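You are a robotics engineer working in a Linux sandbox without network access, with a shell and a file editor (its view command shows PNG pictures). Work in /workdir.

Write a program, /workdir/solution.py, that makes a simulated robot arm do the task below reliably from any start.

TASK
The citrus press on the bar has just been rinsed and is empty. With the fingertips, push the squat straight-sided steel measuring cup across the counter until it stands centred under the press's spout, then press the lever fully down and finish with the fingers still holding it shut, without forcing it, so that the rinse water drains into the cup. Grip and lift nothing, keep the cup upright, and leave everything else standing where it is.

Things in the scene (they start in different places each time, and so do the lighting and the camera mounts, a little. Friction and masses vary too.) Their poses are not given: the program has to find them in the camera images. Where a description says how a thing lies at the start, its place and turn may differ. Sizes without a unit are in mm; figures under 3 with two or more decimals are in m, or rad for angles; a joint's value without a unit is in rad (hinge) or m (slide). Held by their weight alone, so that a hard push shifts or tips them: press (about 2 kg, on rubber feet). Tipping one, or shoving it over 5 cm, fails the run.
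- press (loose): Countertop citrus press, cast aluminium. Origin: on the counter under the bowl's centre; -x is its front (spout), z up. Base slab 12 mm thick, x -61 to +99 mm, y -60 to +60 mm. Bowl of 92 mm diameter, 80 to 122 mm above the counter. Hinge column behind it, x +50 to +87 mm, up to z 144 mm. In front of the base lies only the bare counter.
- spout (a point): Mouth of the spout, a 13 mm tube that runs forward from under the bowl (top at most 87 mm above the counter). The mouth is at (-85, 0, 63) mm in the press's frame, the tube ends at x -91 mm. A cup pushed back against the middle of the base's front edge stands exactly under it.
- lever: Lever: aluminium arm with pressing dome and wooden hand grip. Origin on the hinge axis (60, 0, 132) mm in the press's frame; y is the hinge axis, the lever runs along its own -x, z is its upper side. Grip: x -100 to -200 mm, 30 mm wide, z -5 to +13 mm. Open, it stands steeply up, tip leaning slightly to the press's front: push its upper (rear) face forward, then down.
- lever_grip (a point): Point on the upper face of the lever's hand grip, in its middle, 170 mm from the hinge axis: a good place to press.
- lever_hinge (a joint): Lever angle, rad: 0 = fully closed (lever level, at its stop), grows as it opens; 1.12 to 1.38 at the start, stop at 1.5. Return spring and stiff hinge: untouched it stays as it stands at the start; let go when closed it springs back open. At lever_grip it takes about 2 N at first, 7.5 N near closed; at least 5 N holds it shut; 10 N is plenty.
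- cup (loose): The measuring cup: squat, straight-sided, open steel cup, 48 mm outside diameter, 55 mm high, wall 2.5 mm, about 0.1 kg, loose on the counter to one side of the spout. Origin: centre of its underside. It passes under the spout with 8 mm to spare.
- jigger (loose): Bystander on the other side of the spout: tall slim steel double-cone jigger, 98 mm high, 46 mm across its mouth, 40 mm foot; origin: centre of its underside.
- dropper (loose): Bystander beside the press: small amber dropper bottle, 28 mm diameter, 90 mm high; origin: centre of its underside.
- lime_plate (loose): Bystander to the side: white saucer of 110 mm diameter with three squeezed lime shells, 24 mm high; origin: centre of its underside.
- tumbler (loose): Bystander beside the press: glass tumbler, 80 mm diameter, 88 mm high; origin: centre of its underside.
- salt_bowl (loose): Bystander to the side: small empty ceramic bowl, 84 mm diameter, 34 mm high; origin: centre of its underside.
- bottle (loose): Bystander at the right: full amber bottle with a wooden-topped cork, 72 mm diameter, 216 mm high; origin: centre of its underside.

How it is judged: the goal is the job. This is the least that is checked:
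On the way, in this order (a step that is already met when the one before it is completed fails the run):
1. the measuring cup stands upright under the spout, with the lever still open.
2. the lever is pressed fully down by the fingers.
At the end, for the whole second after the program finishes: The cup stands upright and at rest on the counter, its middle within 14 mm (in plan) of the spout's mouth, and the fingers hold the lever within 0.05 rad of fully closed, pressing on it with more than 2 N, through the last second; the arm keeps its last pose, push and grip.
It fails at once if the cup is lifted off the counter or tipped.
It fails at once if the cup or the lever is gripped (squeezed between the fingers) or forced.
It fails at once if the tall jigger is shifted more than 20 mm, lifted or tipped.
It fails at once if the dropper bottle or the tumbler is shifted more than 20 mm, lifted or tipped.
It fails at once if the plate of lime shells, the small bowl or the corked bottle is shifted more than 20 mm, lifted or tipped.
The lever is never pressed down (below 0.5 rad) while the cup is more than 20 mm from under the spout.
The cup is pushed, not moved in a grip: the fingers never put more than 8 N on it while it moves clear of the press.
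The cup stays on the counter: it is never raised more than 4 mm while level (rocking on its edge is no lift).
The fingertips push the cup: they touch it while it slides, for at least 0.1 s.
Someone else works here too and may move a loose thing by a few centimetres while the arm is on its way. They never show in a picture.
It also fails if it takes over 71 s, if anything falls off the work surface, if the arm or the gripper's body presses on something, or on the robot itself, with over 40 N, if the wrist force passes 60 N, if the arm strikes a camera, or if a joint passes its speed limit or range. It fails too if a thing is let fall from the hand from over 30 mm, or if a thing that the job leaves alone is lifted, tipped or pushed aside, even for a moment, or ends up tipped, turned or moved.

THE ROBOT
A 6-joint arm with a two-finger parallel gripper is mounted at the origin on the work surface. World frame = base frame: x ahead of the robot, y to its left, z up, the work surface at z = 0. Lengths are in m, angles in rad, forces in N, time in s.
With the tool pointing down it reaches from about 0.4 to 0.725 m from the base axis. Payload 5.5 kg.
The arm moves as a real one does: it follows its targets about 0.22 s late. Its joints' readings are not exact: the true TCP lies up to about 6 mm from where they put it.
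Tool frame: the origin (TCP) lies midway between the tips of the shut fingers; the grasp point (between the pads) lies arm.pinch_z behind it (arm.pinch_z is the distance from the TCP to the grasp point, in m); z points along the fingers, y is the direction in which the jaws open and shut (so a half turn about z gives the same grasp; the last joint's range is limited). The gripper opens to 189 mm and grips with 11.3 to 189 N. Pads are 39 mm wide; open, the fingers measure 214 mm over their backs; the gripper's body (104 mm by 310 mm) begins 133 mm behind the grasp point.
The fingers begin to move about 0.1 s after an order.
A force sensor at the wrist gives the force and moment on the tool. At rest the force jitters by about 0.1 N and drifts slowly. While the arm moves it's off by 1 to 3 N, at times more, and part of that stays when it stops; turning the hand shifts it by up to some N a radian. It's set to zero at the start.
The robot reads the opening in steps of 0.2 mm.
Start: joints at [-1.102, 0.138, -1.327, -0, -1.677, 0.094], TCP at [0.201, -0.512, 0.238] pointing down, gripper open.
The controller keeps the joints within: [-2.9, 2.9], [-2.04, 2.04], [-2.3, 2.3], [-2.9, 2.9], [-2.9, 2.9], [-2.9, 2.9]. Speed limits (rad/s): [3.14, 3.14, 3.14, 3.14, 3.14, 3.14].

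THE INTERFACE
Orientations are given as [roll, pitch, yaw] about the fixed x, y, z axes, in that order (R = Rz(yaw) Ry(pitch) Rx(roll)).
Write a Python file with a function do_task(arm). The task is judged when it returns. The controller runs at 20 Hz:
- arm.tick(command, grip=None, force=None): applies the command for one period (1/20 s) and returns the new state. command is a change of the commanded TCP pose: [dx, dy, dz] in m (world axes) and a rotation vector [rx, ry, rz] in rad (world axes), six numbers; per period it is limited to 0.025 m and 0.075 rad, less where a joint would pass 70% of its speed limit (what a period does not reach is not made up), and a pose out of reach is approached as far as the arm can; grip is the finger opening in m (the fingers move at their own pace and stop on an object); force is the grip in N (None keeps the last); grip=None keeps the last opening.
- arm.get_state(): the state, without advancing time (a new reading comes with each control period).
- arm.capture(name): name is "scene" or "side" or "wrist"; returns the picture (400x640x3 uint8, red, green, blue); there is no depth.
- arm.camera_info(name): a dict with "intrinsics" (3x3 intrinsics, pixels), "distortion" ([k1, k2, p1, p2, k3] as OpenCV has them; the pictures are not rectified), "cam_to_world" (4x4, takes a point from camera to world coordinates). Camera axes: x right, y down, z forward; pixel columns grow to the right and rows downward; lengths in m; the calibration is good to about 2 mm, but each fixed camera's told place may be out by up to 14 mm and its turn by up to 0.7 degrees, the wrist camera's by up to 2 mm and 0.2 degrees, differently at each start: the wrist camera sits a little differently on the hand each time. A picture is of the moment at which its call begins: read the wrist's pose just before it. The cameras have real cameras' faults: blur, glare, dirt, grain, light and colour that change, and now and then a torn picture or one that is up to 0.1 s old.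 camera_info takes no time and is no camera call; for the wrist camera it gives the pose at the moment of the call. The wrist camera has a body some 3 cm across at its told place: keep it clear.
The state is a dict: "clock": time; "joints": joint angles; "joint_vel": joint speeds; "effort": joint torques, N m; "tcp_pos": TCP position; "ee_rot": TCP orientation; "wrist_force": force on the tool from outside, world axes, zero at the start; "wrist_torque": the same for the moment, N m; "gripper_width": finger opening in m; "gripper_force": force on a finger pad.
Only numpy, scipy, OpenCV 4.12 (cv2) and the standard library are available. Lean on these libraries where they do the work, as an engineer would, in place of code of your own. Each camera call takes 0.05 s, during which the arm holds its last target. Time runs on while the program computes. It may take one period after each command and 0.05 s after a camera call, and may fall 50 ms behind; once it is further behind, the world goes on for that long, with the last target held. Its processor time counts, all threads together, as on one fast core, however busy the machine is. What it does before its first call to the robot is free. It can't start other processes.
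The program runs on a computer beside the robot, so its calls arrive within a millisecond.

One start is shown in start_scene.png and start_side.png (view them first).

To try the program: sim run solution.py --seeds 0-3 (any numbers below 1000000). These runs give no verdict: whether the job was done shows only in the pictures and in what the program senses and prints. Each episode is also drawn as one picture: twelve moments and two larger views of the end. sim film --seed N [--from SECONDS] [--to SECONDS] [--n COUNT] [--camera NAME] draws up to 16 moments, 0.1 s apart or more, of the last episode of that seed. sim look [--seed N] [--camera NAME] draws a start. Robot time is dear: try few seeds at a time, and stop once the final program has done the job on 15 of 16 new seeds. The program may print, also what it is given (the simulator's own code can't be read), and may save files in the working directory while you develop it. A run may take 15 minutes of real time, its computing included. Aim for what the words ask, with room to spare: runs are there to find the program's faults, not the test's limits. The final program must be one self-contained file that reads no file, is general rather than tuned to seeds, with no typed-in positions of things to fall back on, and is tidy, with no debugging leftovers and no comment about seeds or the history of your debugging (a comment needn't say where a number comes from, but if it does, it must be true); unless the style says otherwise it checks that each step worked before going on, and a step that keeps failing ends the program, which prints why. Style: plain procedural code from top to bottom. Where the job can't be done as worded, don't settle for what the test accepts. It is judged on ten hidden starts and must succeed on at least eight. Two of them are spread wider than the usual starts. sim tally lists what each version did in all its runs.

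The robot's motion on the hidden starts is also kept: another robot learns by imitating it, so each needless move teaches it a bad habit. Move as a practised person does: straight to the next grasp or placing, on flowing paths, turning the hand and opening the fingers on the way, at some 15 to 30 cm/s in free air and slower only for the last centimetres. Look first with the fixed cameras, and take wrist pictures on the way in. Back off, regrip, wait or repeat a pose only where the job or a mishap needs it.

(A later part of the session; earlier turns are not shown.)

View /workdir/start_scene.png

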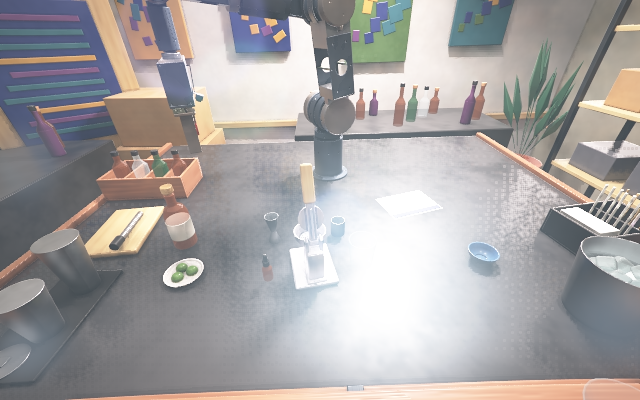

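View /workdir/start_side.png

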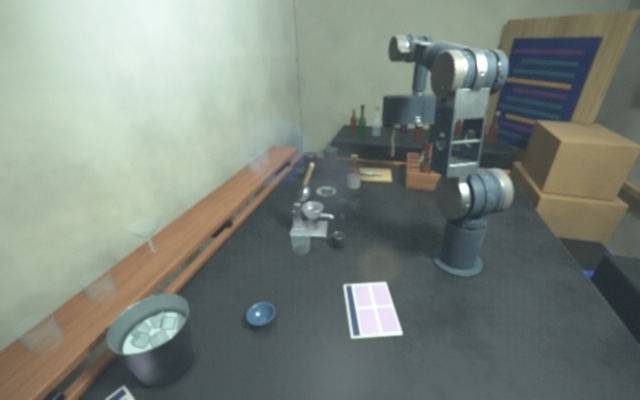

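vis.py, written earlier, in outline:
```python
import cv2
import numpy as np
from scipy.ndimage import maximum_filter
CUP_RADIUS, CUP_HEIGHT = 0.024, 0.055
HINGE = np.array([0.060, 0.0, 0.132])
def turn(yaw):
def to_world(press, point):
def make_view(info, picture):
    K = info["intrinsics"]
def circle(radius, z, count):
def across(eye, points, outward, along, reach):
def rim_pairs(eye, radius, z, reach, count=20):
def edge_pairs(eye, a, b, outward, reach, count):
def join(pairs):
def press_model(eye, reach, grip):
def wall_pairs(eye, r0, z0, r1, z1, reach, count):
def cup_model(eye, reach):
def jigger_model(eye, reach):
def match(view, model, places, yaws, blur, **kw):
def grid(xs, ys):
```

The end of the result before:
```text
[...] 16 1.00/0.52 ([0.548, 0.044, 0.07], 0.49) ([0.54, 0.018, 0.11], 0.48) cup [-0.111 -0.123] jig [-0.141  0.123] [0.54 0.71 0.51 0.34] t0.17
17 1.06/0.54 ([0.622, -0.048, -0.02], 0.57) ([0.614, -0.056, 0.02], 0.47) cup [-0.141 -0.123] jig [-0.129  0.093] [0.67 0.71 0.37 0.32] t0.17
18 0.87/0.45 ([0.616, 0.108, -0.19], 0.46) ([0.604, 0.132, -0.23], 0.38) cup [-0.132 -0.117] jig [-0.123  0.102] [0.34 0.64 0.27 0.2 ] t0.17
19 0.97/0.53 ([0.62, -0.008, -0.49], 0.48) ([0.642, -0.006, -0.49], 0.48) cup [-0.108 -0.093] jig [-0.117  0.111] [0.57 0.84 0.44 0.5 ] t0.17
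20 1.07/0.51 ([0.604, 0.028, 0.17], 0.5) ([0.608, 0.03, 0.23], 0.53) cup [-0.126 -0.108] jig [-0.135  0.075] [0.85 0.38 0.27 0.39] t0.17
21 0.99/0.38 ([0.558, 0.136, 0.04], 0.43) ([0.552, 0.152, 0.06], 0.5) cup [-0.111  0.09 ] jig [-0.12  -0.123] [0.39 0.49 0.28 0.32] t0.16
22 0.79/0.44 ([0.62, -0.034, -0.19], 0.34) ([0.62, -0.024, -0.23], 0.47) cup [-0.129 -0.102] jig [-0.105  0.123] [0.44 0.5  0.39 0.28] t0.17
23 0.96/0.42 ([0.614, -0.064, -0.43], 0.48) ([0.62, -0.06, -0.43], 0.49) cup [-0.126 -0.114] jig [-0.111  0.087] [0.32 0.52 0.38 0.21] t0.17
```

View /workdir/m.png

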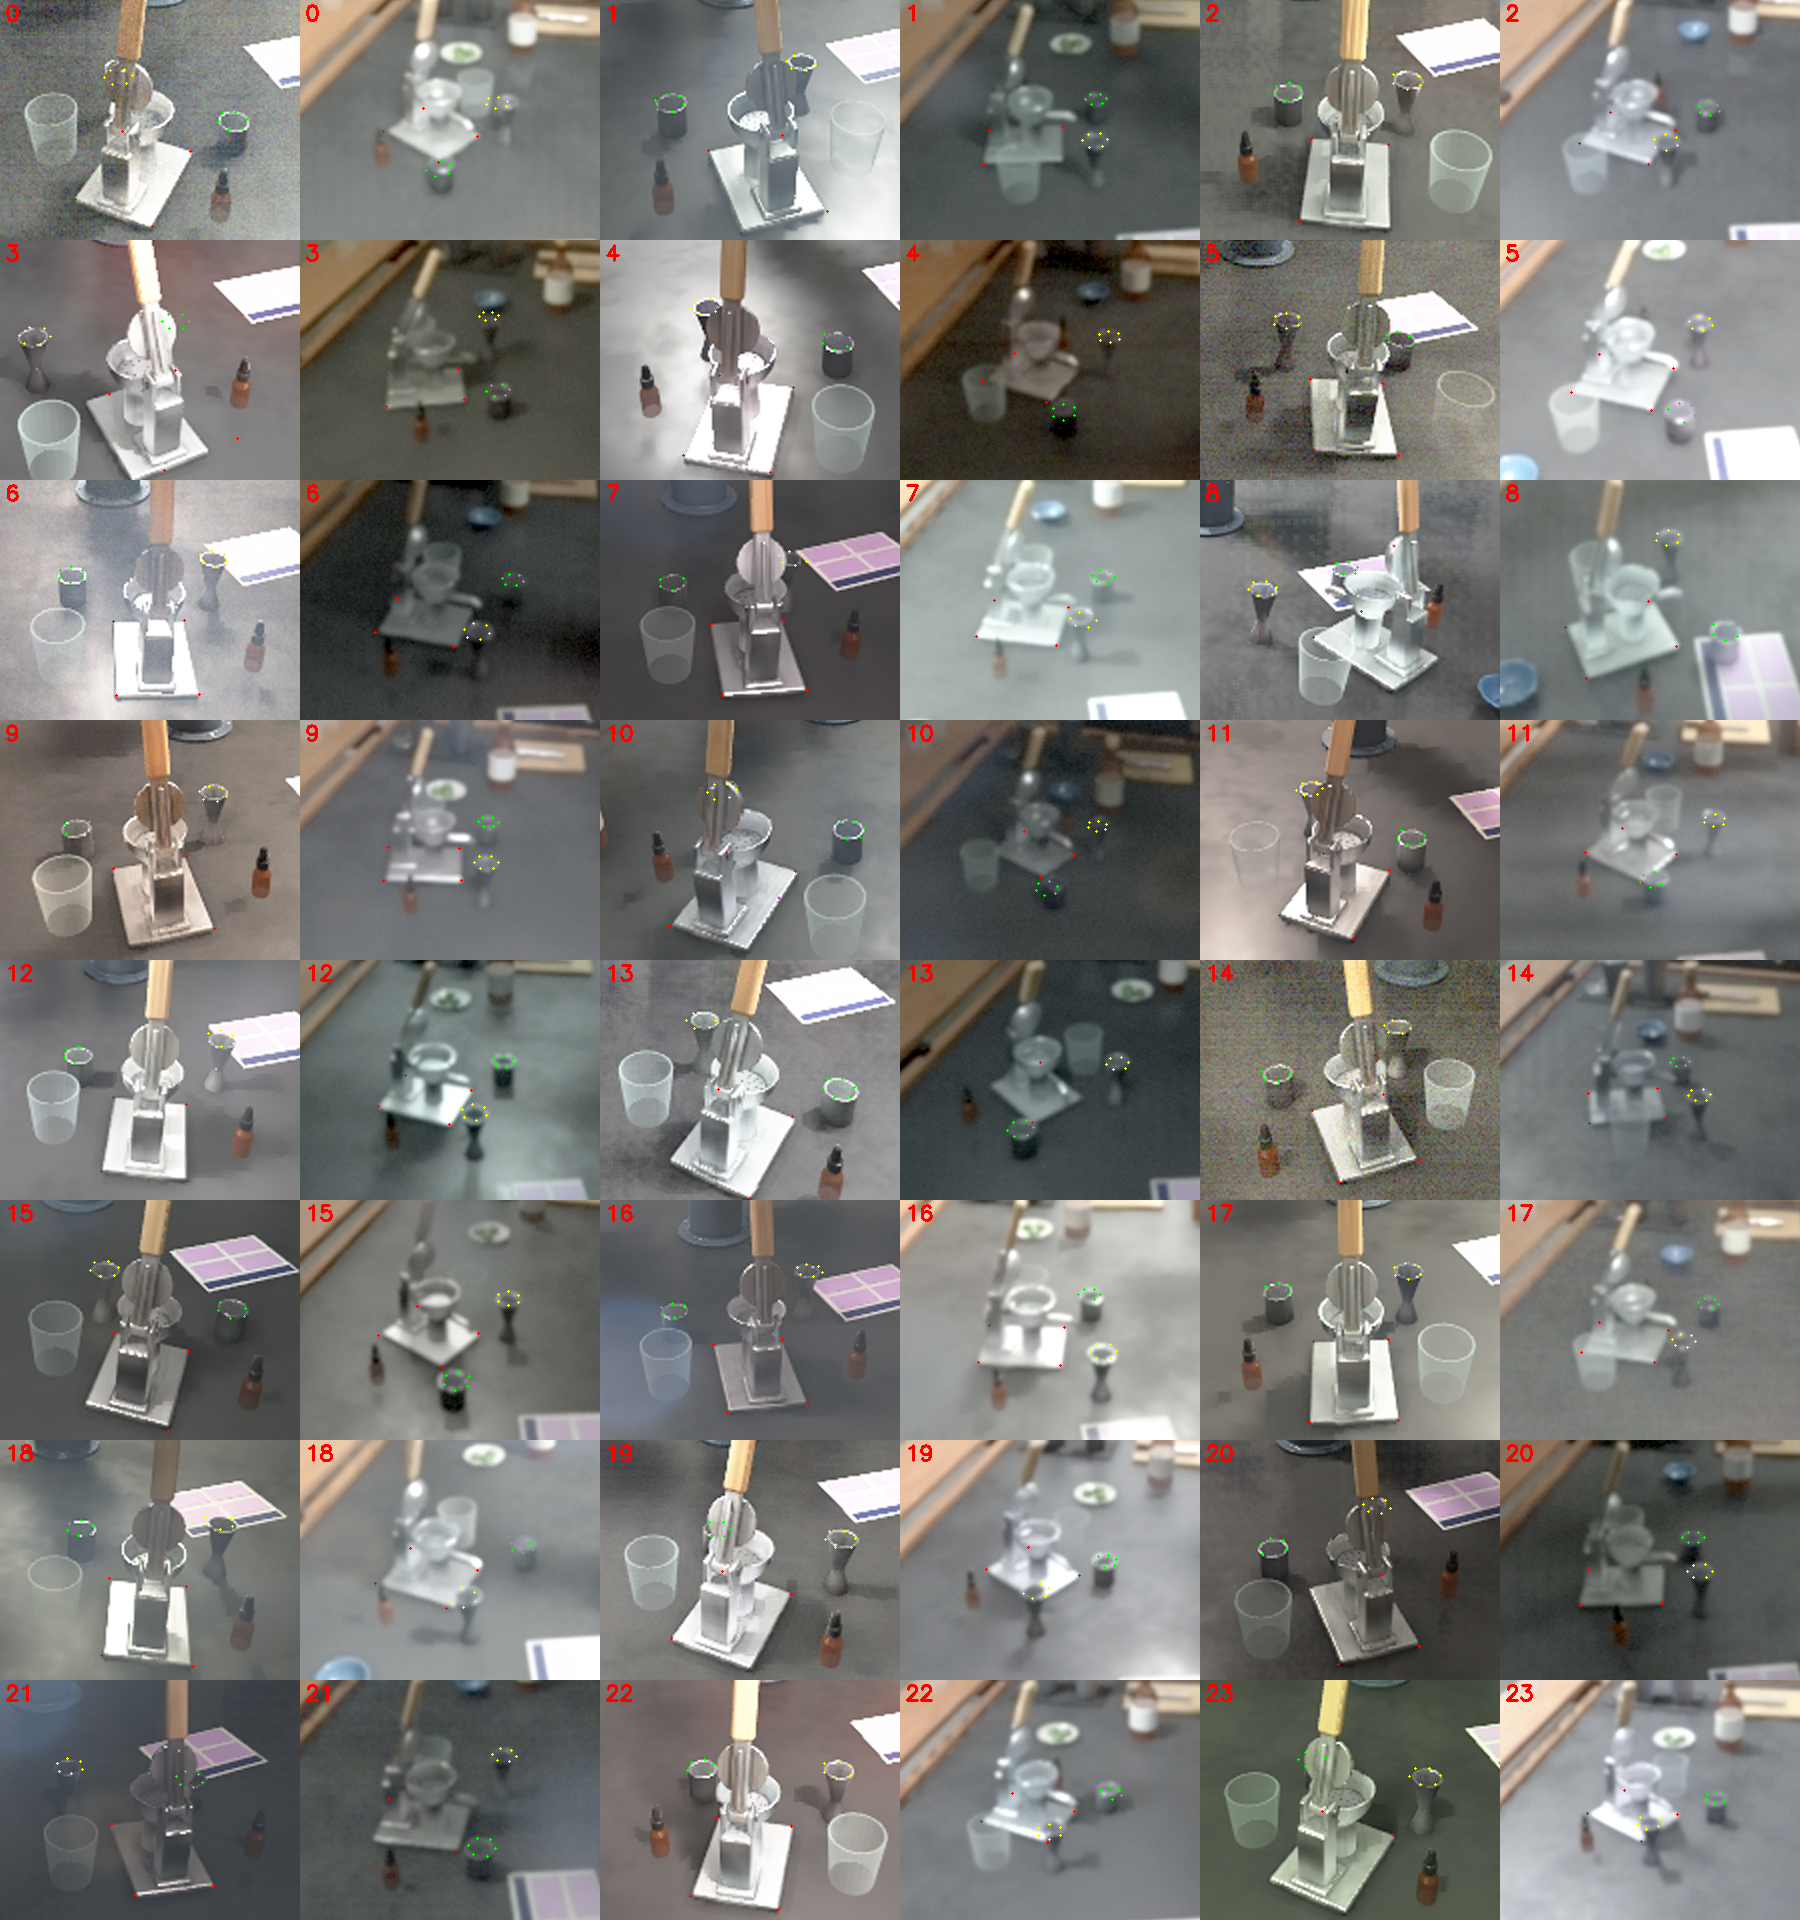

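```bash
cd /workdir; cat > t2.py <<'E'
from vis import *
import pickle
def bottle_model(eye,reach):
    p=np.linspace((0,0,.125),(0,0,.21),6); n=across(eye,p,(1,1,1),(0,0,1),.045)
    wall=join(wall_pairs(eye,.036,.04,.036,.085,reach,5))
    return [("warm",join([(p,p+n),(p,p-n)]),1,1),("light",wall,1,1)]
tiles=[]
for line in open('seeds.txt'):
    sd,k=line.split(); o=pickle.load(open('f/%s.pkl'%k,'rb'))
    V=[make_view(o[n][0],np.median(o[n][1],0).astype('uint8')) for n in('scene','side')]
    G=grid(np.arange(.3,.8,.005),np.arange(-.6,-.2,.005))
    r=[match(v,bottle_model,G,[0],.004)[0] for v in V]
    print(sd,[(G[s.argmax()].round(3).tolist(),float(s.max().round(2))) for s in r])
    tiles.append(o['scene'][1][0][120:320,80:380])
cv2.imwrite('m.png',np.vstack([np.hstack(tiles[i:i+6]) for i in range(0,24,6)])[...,::-1])
E
python3 t2.py
```

View /workdir/m.png

```text
0 [([0.505, -0.52], 0.58), ([0.505, -0.465], 0.6)]
1 [([0.54, -0.46], 0.55), ([0.49, -0.44], 0.63)]
2 [([0.545, -0.455], 0.63), ([0.525, -0.43], 0.61)]
3 [([0.47, -0.44], 0.61), ([0.44, -0.46], 0.57)]
4 [([0.495, -0.5], 0.49), ([0.505, -0.45], 0.69)]
5 [([0.46, -0.53], 0.51), ([0.445, -0.465], 0.5)]
6 [([0.525, -0.515], 0.44), ([0.505, -0.515], 0.65)]
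7 [([0.48, -0.455], 0.67), ([0.485, -0.44], 0.57)]
8 [([0.335, -0.51], 0.26), ([0.46, -0.52], 0.43)]
9 [([0.52, -0.505], 0.56), ([0.51, -0.43], 0.61)]
10 [([0.515, -0.415], 0.67), ([0.495, -0.385], 0.62)]
11 [([0.445, -0.475], 0.37), ([0.46, -0.46], 0.59)]
12 [([0.55, -0.44], 0.61), ([0.725, -0.6], 0.47)]
13 [([0.51, -0.485], 0.55), ([0.49, -0.475], 0.63)]
14 [([0.55, -0.45], 0.68), ([0.535, -0.465], 0.5)]
15 [([0.53, -0.52], 0.48), ([0.53, -0.555], 0.48)]
16 [([0.515, -0.47], 0.37), ([0.725, -0.6], 0.44)]
17 [([0.495, -0.49], 0.56), ([0.46, -0.5], 0.57)]
18 [([0.51, -0.45], 0.44), ([0.49, -0.425], 0.52)]
19 [([0.445, -0.525], 0.46), ([0.73, -0.6], 0.58)]
20 [([0.42, -0.465], 0.43), ([0.465, -0.46], 0.55)]
21 [([0.485, -0.485], 0.55), ([0.46, -0.435], 0.59)]
22 [([0.475, -0.46], 0.57), ([0.455, -0.45], 0.54)]
23 [([0.5, -0.44], 0.68), ([0.485, -0.435], 0.57)]
```

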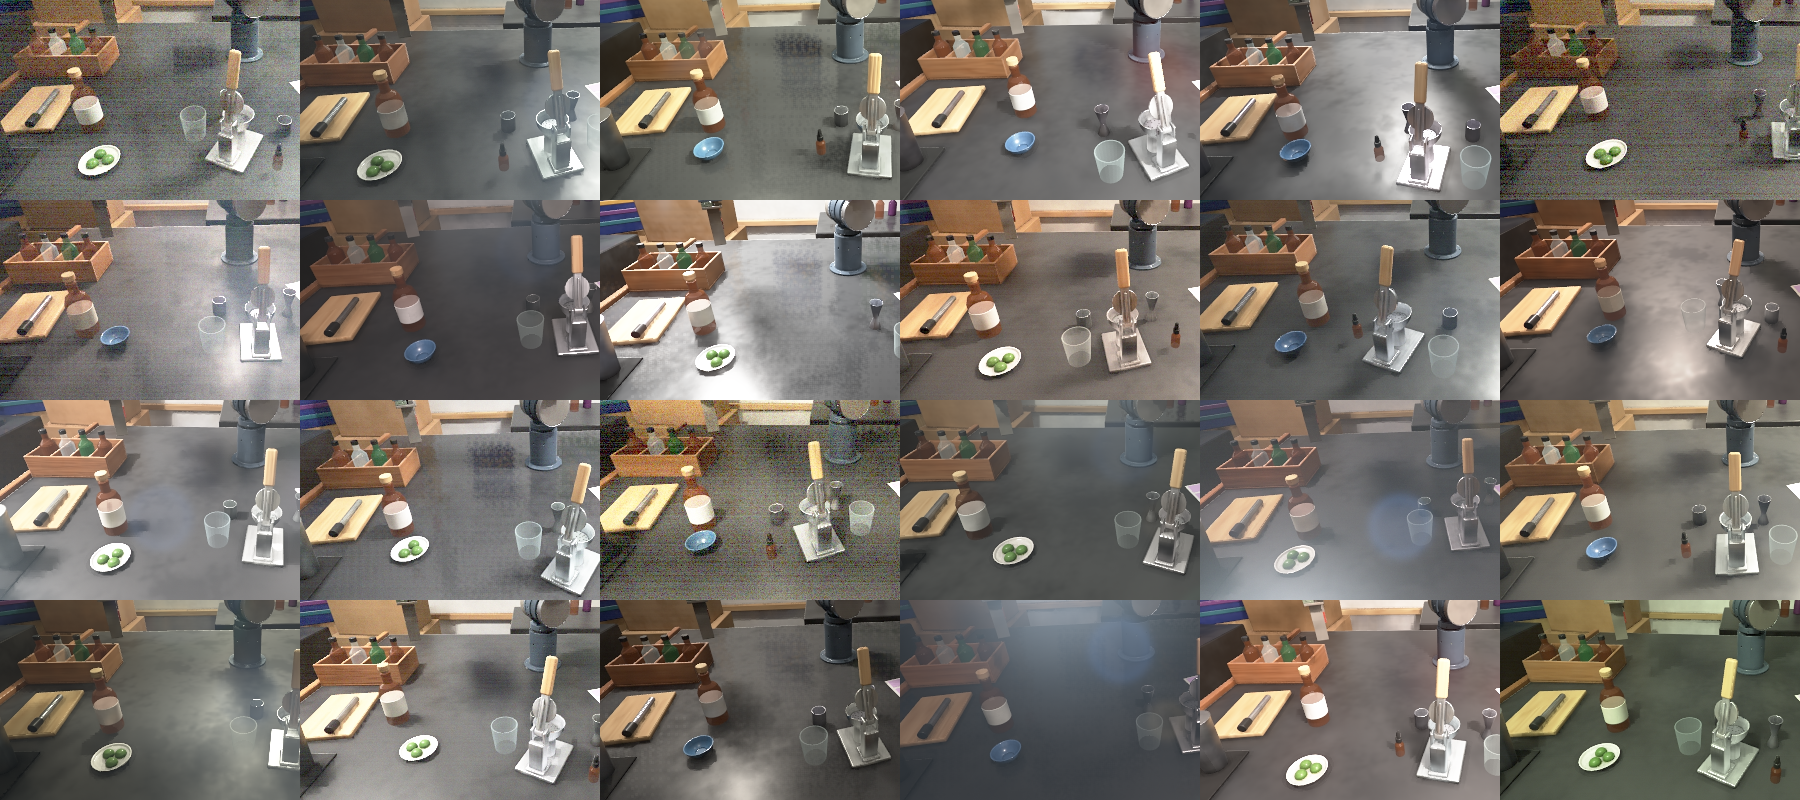

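```bash
cd /workdir; cat > solution.py <<'E'
"""Push the measuring cup under the citrus press's spout, then hold the lever shut.

The fixed cameras find the press and the cup, and the wrist camera follows both on the way in.
The cup is pushed low on its wall by the edges of the two fingertips, held a little apart so that
it cannot slip off sideways. The shut fingers then take the lever down its arc and onto its stop.

A hand pose is [x, y, z, yaw, tilt, lean]: tilt swings the fingertips towards the camera's side,
lean swings them along the jaws' direction. The pose of a thing on the counter is [x, y, yaw].
"""
import cv2
import numpy as np
from scipy.interpolate import BSpline
from scipy.ndimage import maximum_filter
from scipy.spatial.transform import Rotation

cv2.setNumThreads(1)

PERIOD = 0.05
LAG = 0.22
ATTEMPTS = 3

# The press, in its own frame.
SPOUT = np.array([-0.085, 0.0, 0.0])
CUP_GOAL = np.array([-0.0875, 0.0, 0.0])     # under the spout, just short of touching the base
HINGE = np.array([0.060, 0.0, 0.132])
GRIP_FACE = 0.013                            # the lever's upper face above its axis
PLACED_WITHIN = 0.008

# The hand.
FORK_GAP = 0.020
FORK_REACH = 0.041                           # from the TCP to the centre of a cup lying in the fork
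FINGER_THICKNESS = 0.0125
PUSH_HEIGHT = 0.016
FIRST_TILT, LAST_TILT = 0.20, 0.35           # the tips lead, so the gripper's body stays off the press
WRIST_LENGTH, SHOULDER_HEIGHT, WRIST_RANGE = 0.477, 0.293, 0.850
HAND_ROW = 295                               # the gripper hides the wrist picture below this row

FREE_SPEED, PUSH_SPEED, LEVER_SPEED, TOUCH_SPEED = 0.26, 0.08, 0.15, 0.06
ACCELERATION = 0.45
HOLD_FORCE = 10.0


# ---------------------------------------------------------------- geometry

def turn(yaw):
    c, s = np.cos(yaw), np.sin(yaw)
    return np.array([[c, -s, 0], [s, c, 0], [0, 0, 1]])


def to_world(thing, point):
    return np.r_[thing[:2], 0] + turn(thing[2]) @ point


def to_local(thing, place):
    return turn(-thing[2]) @ np.r_[place[:2] - thing[:2], 0]


def grid(xs, ys):
    return np.stack(np.meshgrid(xs, ys, indexing="ij"), -1).reshape(-1, 2)


def circle(radius, z, count=20):
    angle = np.arange(count) * 2 * np.pi / count
    return np.c_[radius * np.cos(angle), radius * np.sin(angle), np.full(count, z)]


# ---------------------------------------------------------------- what the things look like
# A model is a list of (layer, weight, pairs): pairs of points, in the thing's frame, of which
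# the first should look lighter (or warmer in colour) than the second when seen from `eye`.

def across(eye, points, along, outward, gap):
    """Steps of length gap that cross an edge squarely as seen from eye."""
    normal = np.cross(points - eye, along)
    return normal * (gap * np.sign(np.sum(normal * outward, 1)) / np.linalg.norm(normal, axis=1))[:, None]


def edge_pairs(eye, start, end, outward, gap, count):
    points = np.linspace(start, end, count)
    step = across(eye, points, np.subtract(end, start), outward, gap)
    return np.stack([points - step, points + step])


def rim_pairs(eye, radius, z, gap):
    rim, outward = circle(radius, z), circle(1, 0)
    step = across(eye, rim, np.cross(outward, [0, 0, 1]), outward, 1.5 * gap)
    return np.hstack([[rim, rim - step], [rim, rim + step]])


def wall_pairs(eye, low, high, gap, count):
    """The two outlines of a dark round wall between the (radius, z) values low and high."""
    side = np.cross(eye, [0, 0, 1]) / np.hypot(*eye[:2])
    return np.hstack([edge_pairs(eye, s * low[0] + [0, 0, low[1]], s * high[0] + [0, 0, high[1]], -s, gap, count)
                      for s in (side, -side)])


def press_model(eye, gap):
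    z = 0.012
    slab = [edge_pairs(eye, (0.099, -0.055, z), (0.099, 0.055, z), (1, 0, 0), gap, 8)]
    for s in (-1, 1):
        slab.append(edge_pairs(eye, (-0.061, s * 0.016, z), (-0.061, s * 0.055, z), (-1, 0, 0), gap, 7))
        slab.append(edge_pairs(eye, (-0.056, s * 0.06, z), (0.094, s * 0.06, z), (0, s, 0), gap, 14))
    return [("light", 1.0, np.hstack(slab)), ("light", 0.5, rim_pairs(eye, 0.045, 0.122, gap))]


def open_press_model(eye, gap):
    """The press with the wooden grip of its open lever."""
    axis = np.array([-np.cos(1.25), 0, np.sin(1.25)])
    grip = HINGE + np.linspace(0.115, 0.185, 5)[:, None] * axis
    step = across(eye, grip, axis, (1, 1, 1), 0.035)
    return press_model(eye, gap) + [("warm", 0.5, np.hstack([[grip, grip + step], [grip, grip - step]]))]


def cup_model(eye, gap):
    return [("light", 2.0, rim_pairs(eye, 0.02275, 0.055, gap)),
            ("light", 0.5, wall_pairs(eye, (0.024, 0.005), (0.024, 0.045), gap, 4))]


def jigger_model(eye, gap):
    cones = [wall_pairs(eye, (0.009, 0.05), (0.02, 0.088), gap, 3), wall_pairs(eye, (0.019, 0.004), (0.01, 0.035), gap, 2)]
    return [("light", 2.0, rim_pairs(eye, 0.022, 0.098, gap)), ("light", 0.5, np.hstack(cones))]


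# ---------------------------------------------------------------- finding the things

def take_view(arm, camera, shots=1):
    info = arm.camera_info(camera)
    pictures = [arm.capture(camera) for _ in range(shots)]
    picture = pictures[0] if shots == 1 else np.median(pictures, 0).astype(np.uint8)
    lens, pose = info["intrinsics"], info["cam_to_world"]
    rgb = cv2.undistort(picture, lens, info["distortion"]).astype(np.float32)
    if camera == "wrist":
        rgb = rgb[:HAND_ROW]
    grey = cv2.transform(rgb, np.full((1, 3), 1 / 3))
    return {"matrix": lens @ np.linalg.inv(pose)[:3], "eye": pose[:3, 3], "focal": lens[0, 0],
            "light": cv2.log(grey + 12), "warm": (rgb[..., 0] - rgb[..., 2]) / (grey + 20)}


def match(view, model, places, yaws, blur):
    """How well the model fits the view, from -1 to 1, at each yaw (rows) and place (columns)."""
    middle = np.r_[places.mean(0), 0]
    pixel = np.linalg.norm(view["eye"] - middle) / view["focal"]
    sigma = max(blur / pixel, 0.6)
    parts = model(turn(-np.mean(yaws)) @ (view["eye"] - middle), 1.5 * sigma * pixel)
    layers = {name: cv2.GaussianBlur(view[name], (0, 0), sigma) for name in {part[0] for part in parts}}
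    origins = (places @ view["matrix"][:, :2].T + view["matrix"][:, 3]).astype(np.float32)
    scores = np.zeros((len(yaws), len(places)))
    for row, yaw in zip(scores, yaws):
        for name, weight, pairs in parts:
            offsets = (pairs.reshape(-1, 3) @ (view["matrix"][:, :3] @ turn(yaw)).T).astype(np.float32)
            u, v, w = (origins[:, i, None] + offsets[:, i] for i in range(3))
            values = cv2.remap(layers[name], u / w, v / w, cv2.INTER_LINEAR, borderValue=np.nan)
            contrast = cv2.patchNaNs(np.subtract(*np.split(values, 2, axis=1)), 0)
            row += weight * np.mean(contrast / (np.abs(contrast) + 0.15), axis=1)
    return scores / sum(part[1] for part in parts)


def fit(view, model, guess, span, steps, turns=0):
    """Search ever finer grids round the guess; return the best pose and its score."""
    pose = guess
    for step in steps:
        offsets = step * np.arange(-round(span / step), round(span / step) + 1)
        places = pose[:2] + grid(offsets, offsets)
        yaws = pose[2] + 12 * step * np.arange(-turns, turns + 1)
        scores = match(view, model, places, yaws, 0.5 * step)
        row, column = np.unravel_index(scores.argmax(), scores.shape)
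        pose, span = np.r_[places[column], yaws[row]], 1.5 * step
    return pose, scores.max()


def survey(arm):
    """Find the press and the cup with the fixed cameras; None if they do not show clearly."""
    views = [take_view(arm, camera, shots=3) for camera in ("scene", "side")]
    xs, ys, yaws = np.arange(0.42, 0.84, 0.008), np.arange(-0.38, 0.38, 0.008), np.arange(-1.05, 1.06, 0.15)
    places = grid(xs, ys)
    maps = [np.reshape([match(view, open_press_model, places, [yaw], 0.004) for yaw in yaws], (len(yaws), len(xs), -1))
            for view in views]
    # The two cameras' told poses disagree, so each gets its own fit of the press ...
    total = sum(maximum_filter(scores, (1, 7, 7)) + 0.2 * scores for scores in maps)
    k, i, j = np.unravel_index(total.argmax(), total.shape)
    fits = [fit(view, open_press_model, np.array([xs[i], ys[j], yaws[k]]), 0.042, (0.006, 0.002), 2) for view in views]
    good = [(view, pose) for view, (pose, score) in zip(views, fits) if score > 0.28]
    if not good:
        return None
    press = np.mean([pose for _, pose in good], 0)

    # ... and looks for the cup and the jigger, on opposite sides of the spout, relative to that fit.
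    xs, ys = np.arange(-0.19, -0.07, 0.003), np.arange(-0.19, 0.191, 0.003)
    local = grid(xs, ys)
    cup_map, jigger_map = (
        np.mean([maximum_filter(match(view, model, pose[:2] + local @ turn(pose[2])[:2, :2].T, [0], 0.001)
                                .reshape(len(xs), -1), 3).ravel() for view, pose in good], 0)
        for model in (cup_model, jigger_model))
    left, right = local[:, 1] > 0.04, local[:, 1] < -0.04
    cup_side, _ = max((left, right), (right, left), key=lambda s: cup_map[s[0]].max() + jigger_map[s[1]].max())
    cup = to_world(press, np.r_[local[cup_side][cup_map[cup_side].argmax()], 0])
    return {"press": press, "cup": cup, "press_fits": [], "cup_fits": []}


def glance(arm, scene, cup_guess=None):
    """Update the scene from one wrist picture; return where it shows the cup, or None."""
    view = take_view(arm, "wrist")
    press, score = fit(view, press_model, scene["press"], 0.048, (0.006, 0.002, 0.0007), 2)
    if score > 0.25:
        scene["press_fits"].append(press)
        scene["press"] = np.median(scene["press_fits"][-3:], 0)
    guess = scene["cup"] if cup_guess is None else cup_guess
    cup, score = fit(view, cup_model, guess, 0.057, (0.003, 0.001))
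    scene["cup_fits"].append(cup if score > 0.17 else None)
    seen = [place for place in scene["cup_fits"][-3:] if place is not None]
    if seen:
        scene["cup"] = np.median(seen, 0)
    return scene["cup_fits"][-1]


def cup_in_sight(scene, pictures=3):
    return sum(place is not None for place in scene["cup_fits"][-pictures:]) >= 2


def cup_error(scene):
    return np.linalg.norm(to_local(scene["press"], scene["cup"]) - SPOUT)


# ---------------------------------------------------------------- moving

def orientation(pose):
    return Rotation.from_euler("xyz", [np.pi + pose[5], -pose[4], pose[3]])


def step_to(arm, hand, pose, grip=None):
    """Command one period towards pose; hand is the commanded pose and is updated in place."""
    change = pose - hand
    change /= max(1, np.linalg.norm(change[:3]) / 0.024, np.linalg.norm(change[3:]) / 0.07)
    rotation = (orientation(hand + change) * orientation(hand).inv()).as_rotvec()
    hand += change
    return arm.tick(np.r_[change[:3], rotation], grip=grip)


def curve(corners):
    """A smooth path from the first pose to the last, rounding the corners in between."""
    degree = min(3, len(corners) - 1)
    knots = np.r_[[0] * degree, np.linspace(0, 1, len(corners) - degree + 1), [1] * degree]
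    return BSpline(knots, np.array(corners), degree)


def travel(arm, hand, route, speed, entry=0.0, leave=0.0, grip=None):
    """Follow the curve of route(), which may change on the way; yields the state each period."""
    corners = np.array(route())
    shares = np.linspace(0, 1, 200)
    lengths = np.linalg.norm(np.diff(curve(corners)(shares), axis=0) * [1, 1, 1, 0.17, 0.17, 0.17], axis=1)
    covered = np.cumsum(lengths) - lengths / 2
    speeds = np.sqrt(np.minimum(entry ** 2 + 2 * ACCELERATION * covered,
                                leave ** 2 + ACCELERATION * (lengths.sum() - covered)))
    times = np.r_[0, np.cumsum(lengths / np.clip(speeds, 1e-3, speed))]
    clock, elapsed = arm.get_state()["clock"] - PERIOD, 0.0
    while elapsed < times[-1]:
        now = arm.get_state()["clock"]
        clock, elapsed = now, elapsed + min(now - clock, 2 * PERIOD)
        corners += 0.3 * (np.array(route()) - corners)
        yield step_to(arm, hand, curve(corners)(np.interp(elapsed, times, shares)), grip)


def pose_at(press, point, yaw, tilt=0.0, lean=0.0):
    """A hand pose from a point and a yaw in the press's frame."""
    return np.r_[to_world(press, point), press[2] + yaw, tilt, lean]


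# ---------------------------------------------------------------- the cup

def push_line(scene):
    """Start, middle and end of the cup's way in the press's frame, bent if need be to miss the base."""
    start = to_local(scene["press"], scene["cup"])
    middle = (start + CUP_GOAL) / 2
    if abs(start[1]) > 0.04:
        middle[0] = min(middle[0], -0.098 - 0.6 * max(start[0] + 0.09, 0))
    return start, middle, CUP_GOAL


def heading(start, end):
    return np.arctan2(end[1] - start[1], end[0] - start[0])


def fork_pose(press, cup, yaw, tilt, back=0.0, up=0.0):
    """The hand with its fork on a cup (press's frame), or drawn back and up from there."""
    return pose_at(press, cup + turn(yaw) @ [-FORK_REACH - back, 0, PUSH_HEIGHT + up], yaw, tilt)


def approach_route(scene, origin):
    """From origin, high over everything, down behind the cup and on in the direction of the push."""
    start, middle, _ = push_line(scene)
    behind = [fork_pose(scene["press"], start, heading(start, middle), FIRST_TILT, back, up)
              for back, up in ((0.045, 0.24), (0.035, 0.10), (0.030, 0.0), (0.008, 0.0))]
    behind[0][:3] -= turn(scene["press"][2]) @ [0.04, 0, 0]
    behind[0][4] = 0.35
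    between = (origin + behind[0]) / 2
    between[2] = 0.28
    if origin[2] < 0.15:
        between = origin + [0, 0, 0.25, 0, 0, 0]
    return [origin, between] + behind


def approach_cup(arm, hand, scene):
    """Bring the fork down behind the cup; give up above the counter if the cup is not seen there."""
    origin = hand.copy()
    scene["cup_fits"].clear()
    moves = travel(arm, hand, lambda: approach_route(scene, origin), FREE_SPEED, leave=TOUCH_SPEED, grip=FORK_GAP)
    for count, state in enumerate(moves):
        if count % 3 == 0 and np.linalg.norm(state["tcp_pos"][:2] - scene["cup"][:2]) < 0.22:
            glance(arm, scene)
        if hand[2] < 0.11 and not (cup_in_sight(scene, 4) and scene["press_fits"]):
            return False
    return True


def push_cup(arm, hand, scene):
    """Slide the cup to the spout, watching both; stop if it meets something."""
    origin = hand.copy()
    start, middle, end = push_line(scene)
    first_yaw, last_yaw = heading(start, middle), heading(middle, end)
    drifts = [np.zeros(3)]

    def route():
        poses = [fork_pose(scene["press"], middle, (first_yaw + last_yaw) / 2, (FIRST_TILT + LAST_TILT) / 2),
                 fork_pose(scene["press"], end, last_yaw, LAST_TILT)]
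        poses[-1][:3] -= np.median(drifts[-5:], 0)
        return [origin] + poses

    rest = arm.get_state()["wrist_force"]
    for count, state in enumerate(travel(arm, hand, route, PUSH_SPEED, entry=TOUCH_SPEED)):
        if np.linalg.norm(state["wrist_force"] - rest) > 7.0:
            break
        if count % 3 == 2:
            in_fork = to_world(np.r_[state["tcp_pos"][:2], state["ee_rot"][2]], [FORK_REACH, 0, 0])
            cup = glance(arm, scene, in_fork)
            if cup is not None and np.linalg.norm(cup - in_fork) < 0.01:
                drifts.append(cup - in_fork)
    for _ in range(round(LAG / PERIOD) - 1):
        step_to(arm, hand, hand)
    for _ in range(3):
        glance(arm, scene)
    return cup_in_sight(scene) and cup_error(scene) < PLACED_WITHIN


# ---------------------------------------------------------------- the lever

def lever_pose(press, side, angle, lean=0.0):
    """The shut fingers with the front edge of their tips on the grip of a lever at this angle."""
    radius = 0.170 + 0.005 * angle
    along, upward = np.array([-np.cos(angle), 0, np.sin(angle)]), np.array([np.sin(angle), 0, np.cos(angle)])
    edge = HINGE + radius * along + GRIP_FACE * upward
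    return pose_at(press, edge + [FINGER_THICKNESS, 0, 0], side * np.pi / 2, 0.0, lean)


def lean_to_reach(pose, side):
    """The least lean, wrist towards the robot, that brings the pose within the arm's reach."""
    for lean in -side * np.arange(0, 0.3, 0.01):
        wrist = pose[:3] - orientation(np.r_[pose[:5], lean]).apply([0, 0, WRIST_LENGTH])
        if np.linalg.norm(wrist - [0, 0, SHOULDER_HEIGHT]) < WRIST_RANGE:
            break
    return lean


def lever_route(scene, origin, side):
    """Back from the cup, up beside the lever and round behind its grip."""
    press = scene["press"]
    away = origin + np.r_[turn(origin[3]) @ [-0.035, 0, 0.02], 0, 0, 0]
    beside = pose_at(press, [-0.10, -side * 0.095, 0.24], origin[3] - press[2], LAST_TILT)
    corners = [pose_at(press, [0.03, -side * 0.09, 0.325], side * np.pi / 2),
               pose_at(press, [0.09, -side * 0.035, 0.315], side * np.pi / 2),
               lever_pose(press, side, 1.54), lever_pose(press, side, 1.46)]
    for pose in corners:
        pose[5] = lean_to_reach(corners[1], side)
    return [origin, away, beside] + corners


def go_behind_lever(arm, hand, scene, side):
    """Move to the lever, shutting the fingers; check on the way that the cup is still in place."""
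    origin = hand.copy()
    for count, state in enumerate(travel(arm, hand, lambda: lever_route(scene, origin, side), FREE_SPEED,
                                         leave=TOUCH_SPEED, grip=0.0)):
        if count % 4 == 3 and state["tcp_pos"][2] > 0.1:
            glance(arm, scene)
    return True


def press_lever(arm, hand, scene, side):
    """Take the lever down its arc, feel for its stop and stay there with a light force."""
    lean = hand[5]
    arc = [hand.copy()] + [lever_pose(scene["press"], side, angle, lean * max(angle - 0.5, 0))
                           for angle in np.linspace(1.4, 0.08, 14)]
    for state in travel(arm, hand, lambda: arc, LEVER_SPEED, entry=TOUCH_SPEED, leave=0.005):
        if np.linalg.norm(state["wrist_force"]) > 16:
            return False
    for _ in range(200):
        state = step_to(arm, hand, hand - [0, 0, 0.00025, 0, 0, 0])
        if state["wrist_force"][2] > 11:
            break
    for _ in range(20):
        step_to(arm, hand, hand)
    return True


def do_task(arm):
    state = arm.get_state()
    hand = np.r_[state["tcp_pos"], state["ee_rot"][2], -state["ee_rot"][1], state["ee_rot"][0] % (2 * np.pi) - np.pi]
    scene = survey(arm)
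    print(scene)
    print(approach_cup(arm, hand, scene), scene["press"], to_local(scene["press"], scene["cup"]))
    print(push_cup(arm, hand, scene), scene["press"], to_local(scene["press"], scene["cup"]))
    side = 1 if hand[3] > scene["press"][2] else -1
    print(go_behind_lever(arm, hand, scene, side), scene["press"], to_local(scene["press"], scene["cup"]))
    print(press_lever(arm, hand, scene, side))
E
cat > clear.py <<'E'
import numpy as np, solution as S
from scipy.spatial.transform import Rotation as Ro
rng=np.random.default_rng(0)
def cyl(c,r,z0,z1): return np.vstack([S.circle(r,z,12)+[c[0],c[1],0] for z in np.linspace(z0,z1,5)])
def lever(th):
    a=np.array([-np.cos(th),0,np.sin(th)]);n=np.array([np.sin(th),0,np.cos(th)])
    P=[S.HINGE+r*a+h*n+[0,y,0] for r in np.linspace(0,.2,21) for h in(-.005,.013) for y in(-.015,.015)]
    P+=[S.HINGE+(.06+r*np.cos(t))*a+h*n+[0,r*np.sin(t),0] for r,h in((.04,0),(.032,-.022),(.01,-.04)) for t in np.arange(12)*np.pi/6]
    return np.array(P)
def box(P,c,h): 
    d=np.abs(P-c)-h; return (np.linalg.norm(np.maximum(d,0),axis=1)+np.minimum(d.max(1),0)).min()
def dist(pose,P,gap):
    Q=(P-pose[:3])@S.orientation(pose).as_matrix()
    return dict(tip=box(Q,[0,0,-.02],[.0195,gap/2+.0125,.02]),fing=box(Q,[0,0,-.09],[.025,gap/2+.025,.05]),body=min(box(Q,[0,0,-.205],[.052,.155,.06]),box(Q,[0,0,-.135],[.04,.11,.012])),cam=box(Q,[.084,.01,-.244],[.016]*3),arm=box(Q,[0,0,-.4],[.04,.04,.14]))
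worst={}
for it in range(400):
    press=np.array([rng.uniform(.52,.69),rng.uniform(-.16,.24),rng.uniform(-.6,.6)]);sg=rng.choice([-1,1])
    cl=np.array([rng.uniform(-.16,-.09),sg*rng.uniform(.07,.15),0]);sc=dict(press=press,cup=S.to_world(press,cl))
    W=lambda P:P@S.turn(press[2]).T+[press[0],press[1],0]
    ob=dict(lever=W(np.vstack([lever(1.12),lever(1.38)])),bowl=W(cyl((0,0),.046,.08,.122)),spout=W(np.linspace([-.091,0,.06],[-.04,0,.087],8)),jig=W(cyl((-.12,-sg*.085),.023,0,.098)),tum=W(cyl((.0,sg*.135),.04,0,.088)),cup=W(cyl(cl,.024,0,.055)),bottle=np.vstack([cyl((.5,-.44),.036,0,.14),cyl((.5,-.44),.018,.14,.216)]))
    a=S.approach_route(sc,np.array([.201,-.512,.238,-1.196,0,0]))
    s,m,e=S.push_line(sc);y0,y1=S.heading(s,m),S.heading(m,e)
    p=[a[-1],S.fork_pose(press,m,(y0+y1)/2,(S.FIRST_TILT+S.LAST_TILT)/2),S.fork_pose(press,e,y1,S.LAST_TILT)]
    l=S.lever_route(sc,p[-1],-sg)
    for nm,c,gap in(('app',a,.02),('push',p,.02),('lev',l,0)):
        if nm=='push': ob.pop('cup')
        for pose in S.curve(c)(np.linspace(0,1,40)):
            w=np.linalg.norm(pose[:3]-S.orientation(pose).apply([0,0,.477])-[0,0,.293])
            D={(nm,'reachmax'):.872-w,(nm,'reachmin'):w-.379}
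            for o,P in ob.items():
                for part,d in dist(pose,P,gap).items(): D[nm,o,part]=d
            for k,d in D.items():
                worst.setdefault(k,{}); 
                if d<worst[k].get(it,(9,))[0]: worst[k][it]=(d,press.round(2),cl.round(3))
for k,v in worst.items():
    d=np.array([x[0] for x in v.values()])
    if d.min()<.025: print(k,'min %.3f p5 %.3f med %.3f'%(d.min(),np.percentile(d,5),np.median(d)),min(v.values(),key=lambda x:x[0])[1:])
E
python3 clear.py
cat > rec.py <<'E'
import sys,pickle,time,numpy as np
sys.path.insert(0,'/workdir')
class Rec:
    def __init__(s,a): s.a=a;s.log=[];s.pics=[];s.pinch_z=a.pinch_z;s.cmd=a.get_state()['tcp_pos'].copy();s.key='%.5f'%a.camera_info('scene')['cam_to_world'][0,3]
    def get_state(s): return s.a.get_state()
    def camera_info(s,n): s.info=s.a.camera_info(n);return s.info
    def capture(s,n):
        st=s.a.get_state();im=s.a.capture(n);s.pics.append((n,s.info,im,st));return im
    def tick(s,c,grip=None,force=None):
        st=s.a.tick(c,grip=grip,force=force);s.cmd=s.cmd+c[:3];s.log.append((s.cmd,st));return st
_task=do_task;_fit=fit;FITS=[]
def fit(view,model,*a,**k):
    r=_fit(view,model,*a,**k);FITS.append((len(R.pics)-1,model.__name__,a[0],*r));return r
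def do_task(arm):
    global R
    R=Rec(arm);FITS.clear();print('key',R.key)
    try:_task(R)
    finally: pickle.dump((R.log,R.pics,FITS),open('/workdir/r/%s.pkl'%R.key,'wb'))
E
mkdir -p r; cat > go.sh <<'E'
cat solution.py rec.py > dev.py; sim run dev.py --seeds $1 | tee last.txt
grep -E "^seed [0-9]+:|key" last.txt | awk '/^seed/{s=$2} /key/{print s,$2}' | tr -d : | while read s k; do mv r/$k.pkl r/s$s.pkl; done
E
```

```text
('app', 'reachmax') min -0.119 p5 0.047 med 0.179 (array([ 0.69,  0.22, -0.42]), array([-0.092,  0.141,  0.   ]))
('app', 'reachmin') min -0.101 p5 -0.019 med 0.149 (array([ 0.52, -0.15,  0.57]), array([-0.156,  0.123,  0.   ]))
('app', 'lever', 'fing') min 0.023 p5 0.092 med 0.177 (array([ 0.58,  0.18, -0.6 ]), array([-0.098,  0.097,  0.   ]))
('app', 'tum', 'tip') min 0.014 p5 0.031 med 0.075 (array([ 0.63, -0.09, -0.04]), array([-0.091, -0.071,  0.   ]))
('app', 'tum', 'fing') min 0.001 p5 0.018 med 0.064 (array([ 0.63, -0.09, -0.04]), array([-0.091, -0.071,  0.   ]))
('app', 'cup', 'tip') min 0.007 p5 0.007 med 0.007 (array([0.66, 0.17, 0.32]), array([-0.158,  0.123,  0.   ]))
('app', 'cup', 'fing') min 0.010 p5 0.010 med 0.010 (array([0.66, 0.17, 0.32]), array([-0.158,  0.123,  0.   ]))
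('app', 'bottle', 'tip') min -0.017 p5 0.063 med 0.214 (array([ 0.57, -0.14,  0.49]), array([-0.157, -0.132,  0.   ]))
('app', 'bottle', 'fing') min -0.025 p5 0.059 med 0.215 (array([ 0.57, -0.14,  0.49]), array([-0.157, -0.132,  0.   ]))
('app', 'bottle', 'body') min -0.052 p5 0.020 med 0.200 (array([ 0.63, -0.16,  0.32]), array([-0.101, -0.135,  0.   ]))
('push', 'reachmax') min -0.042 p5 0.130 med 0.321 (array([ 0.69,  0.22, -0.42]), array([-0.092,  0.141,  0.   ]))
('push', 'reachmin') min -0.097 p5 -0.015 med 0.151 (array([ 0.52, -0.15,  0.57]), array([-0.156,  0.123,  0.   ]))
('push', 'lever', 'body') min 0.024 p5 0.025 med 0.044 (array([0.63, 0.1 , 0.14]), array([-0.09 ,  0.148,  0.   ]))
('push', 'tum', 'tip') min 0.014 p5 0.030 med 0.064 (array([ 0.63, -0.09, -0.04]), array([-0.091, -0.071,  0.   ]))
('push', 'tum', 'fing') min 0.001 p5 0.018 med 0.052 (array([ 0.63, -0.09, -0.04]), array([-0.091, -0.071,  0.   ]))
('push', 'bottle', 'tip') min 0.002 p5 0.110 med 0.358 (array([ 0.57, -0.14,  0.49]), array([-0.157, -0.132,  0.   ]))
('push', 'bottle', 'fing') min -0.018 p5 0.081 med 0.353 (array([ 0.57, -0.14,  0.49]), array([-0.157, -0.132,  0.   ]))
('push', 'bottle', 'body') min -0.052 p5 0.028 med 0.301 (array([ 0.58, -0.15,  0.52]), array([-0.101, -0.147,  0.   ]))
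('lev', 'reachmax') min -0.031 p5 0.023 med 0.033 (array([ 0.69,  0.22, -0.42]), array([-0.092,  0.141,  0.   ]))
('lev', 'reachmin') min -0.069 p5 0.005 med 0.153 (array([ 0.52, -0.08,  0.57]), array([-0.151,  0.07 ,  0.   ]))
('lev', 'lever', 'tip') min 0.011 p5 0.014 med 0.015 (array([ 0.69,  0.22, -0.42]), array([-0.092,  0.141,  0.   ]))
('lev', 'lever', 'fing') min 0.010 p5 0.013 med 0.019 (array([ 0.69,  0.22, -0.42]), array([-0.092,  0.141,  0.   ]))
('lev', 'lever', 'body') min 0.024 p5 0.025 med 0.044 (array([0.63, 0.1 , 0.14]), array([-0.09 ,  0.148,  0.   ]))
('lev', 'bottle', 'body') min 0.024 p5 0.087 med 0.334 (array([ 0.58, -0.15,  0.52]), array([-0.101, -0.147,  0.   ]))
```

```bash
cd /workdir; python3 - <<'E'
s=open('solution.py').read()
a=s.index('def pose_at');b=s.index('# ---------------------------------------------------------------- the cup')
s=s[:a]+'''def within_reach(pose):
    """The pose, its hand leant towards or away from the robot just as far as the arm's reach needs."""
    pose = pose.copy()
    for _ in range(30):
        wrist = pose[:3] - orientation(pose).apply([0, 0, WRIST_LENGTH]) - [0, 0, SHOULDER_HEIGHT]
        excess = np.linalg.norm(wrist) - np.clip(np.linalg.norm(wrist), *WRIST_RANGE)
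        if abs(excess) < 0.001:
            break
        outward = turn(-pose[3]) @ wrist / np.hypot(*wrist[:2])
        pose[4:] += np.clip(2 * excess, -0.01, 0.01) * outward[:2]
    return pose


def pose_at(press, point, yaw, tilt=0.0):
    """A hand pose from a point and a yaw in the press's frame."""
    return within_reach(np.r_[to_world(press, point), press[2] + yaw, tilt, 0])


'''+s[b:]
a=s.index('def lean_to_reach');b=s.index('def lever_route')
s=s[:a]+s[b:]
s=s.replace("0.293, 0.850","0.293, (0.39, 0.85)").replace("angle, lean=0.0):","angle):").replace("np.pi / 2, 0.0, lean)","np.pi / 2)")
s=s.replace("""    for pose in corners:
        pose[5] = lean_to_reach(corners[1], side)
""","").replace("    lean = hand[5]\n","").replace("""angle, lean * max(angle - 0.5, 0))
                           for""","angle) for")
s=s.replace("""    behind = [fork_pose(scene["press"], start, heading(start, middle), FIRST_TILT, back, up)
              for back, up in ((0.045, 0.24), (0.035, 0.10), (0.030, 0.0), (0.008, 0.0))]
    behind[0][:3] -= turn(scene["press"][2]) @ [0.04, 0, 0]
    behind[0][4] = 0.35
""","""    press, yaw = scene["press"], heading(start, middle)
    behind = [fork_pose(press, start - [0.04, 0, 0], yaw, LAST_TILT, 0.04, 0.24)]
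    behind += [fork_pose(press, start, yaw, FIRST_TILT, back, up) for back, up in ((0.035, 0.1), (0.03, 0), (0.008, 0))]
""")
open('solution.py','w').write(s)
E
python3 clear.py | grep -E "reach|lever"; bash go.sh 3-4
```

```text
('app', 'reachmax') min -0.005 p5 0.063 med 0.179 (array([ 0.69,  0.22, -0.42]), array([-0.092,  0.141,  0.   ]))
('app', 'reachmin') min 0.001 p5 0.010 med 0.149 (array([ 0.52, -0.15,  0.57]), array([-0.156,  0.123,  0.   ]))
('push', 'reachmax') min 0.021 p5 0.130 med 0.321 (array([ 0.69,  0.22, -0.42]), array([-0.092,  0.141,  0.   ]))
('push', 'reachmin') min 0.010 p5 0.010 med 0.151 (array([ 0.54, -0.06,  0.36]), array([-0.133,  0.135,  0.   ]))
('push', 'lever', 'body') min 0.024 p5 0.025 med 0.044 (array([0.63, 0.1 , 0.14]), array([-0.09 ,  0.148,  0.   ]))
('lev', 'reachmax') min 0.016 p5 0.021 med 0.024 (array([ 0.6 ,  0.22, -0.56]), array([-0.158,  0.123,  0.   ]))
('lev', 'reachmin') min 0.003 p5 0.010 med 0.153 (array([ 0.52, -0.08,  0.57]), array([-0.151,  0.07 ,  0.   ]))
('lev', 'lever', 'tip') min 0.014 p5 0.014 med 0.015 (array([ 0.69,  0.22, -0.05]), array([-0.125,  0.112,  0.   ]))
('lev', 'lever', 'fing') min 0.013 p5 0.015 med 0.020 (array([ 0.69,  0.22, -0.05]), array([-0.125,  0.112,  0.   ]))
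('lev', 'lever', 'body') min 0.024 p5 0.025 med 0.044 (array([0.63, 0.1 , 0.14]), array([-0.09 ,  0.148,  0.   ]))
seed 3: ran (16.74 s, 0.34 s of it while the program computed)
  peaks (forces smoothed over 0.04 s; joint_speed as a share of its limit): {'wrist_N': 31.27, 'joint_speed': 0.43}
  printed:
    key 1.22660
    {'press': array([ 0.648, -0.018,  0.402]), 'cup': array([0.48884633, 0.02408455, 0.        ]), 'press_fits': [], 'cup_fits': []}
    True [ 0.6393  -0.00765  0.375  ] [-0.12713732  0.09597069  0.        ]
    True [ 0.6392  -0.01305  0.3918 ] [-0.0901496   0.00403832  0.        ]
    True [ 0.6412  -0.00975  0.3834 ] [-0.08673371 -0.00450458  0.        ]
    True
seed 4: stopped at 5.59 s: the force at the wrist passed 60 N (5.59 s, 0.37 s of it while the program computed)
  peaks (forces smoothed over 0.04 s; joint_speed as a share of its limit): {'wrist_N': 60.28, 'joint_speed': 0.3}
  printed:
    key 1.22332
    {'press': array([ 0.643, -0.05 , -0.252]), 'cup': array([0.54237628, 0.09259336, 0.        ]), 'press_fits': [], 'cup_fits': []}
    False [ 0.649  -0.0626 -0.2478] [-0.12468212  0.11925508  0.        ]
seed 3 drawn, picture: /workdir/pics/film_29_3.png
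seed 4 drawn, picture: /workdir/pics/film_29_4.png
2 run
```

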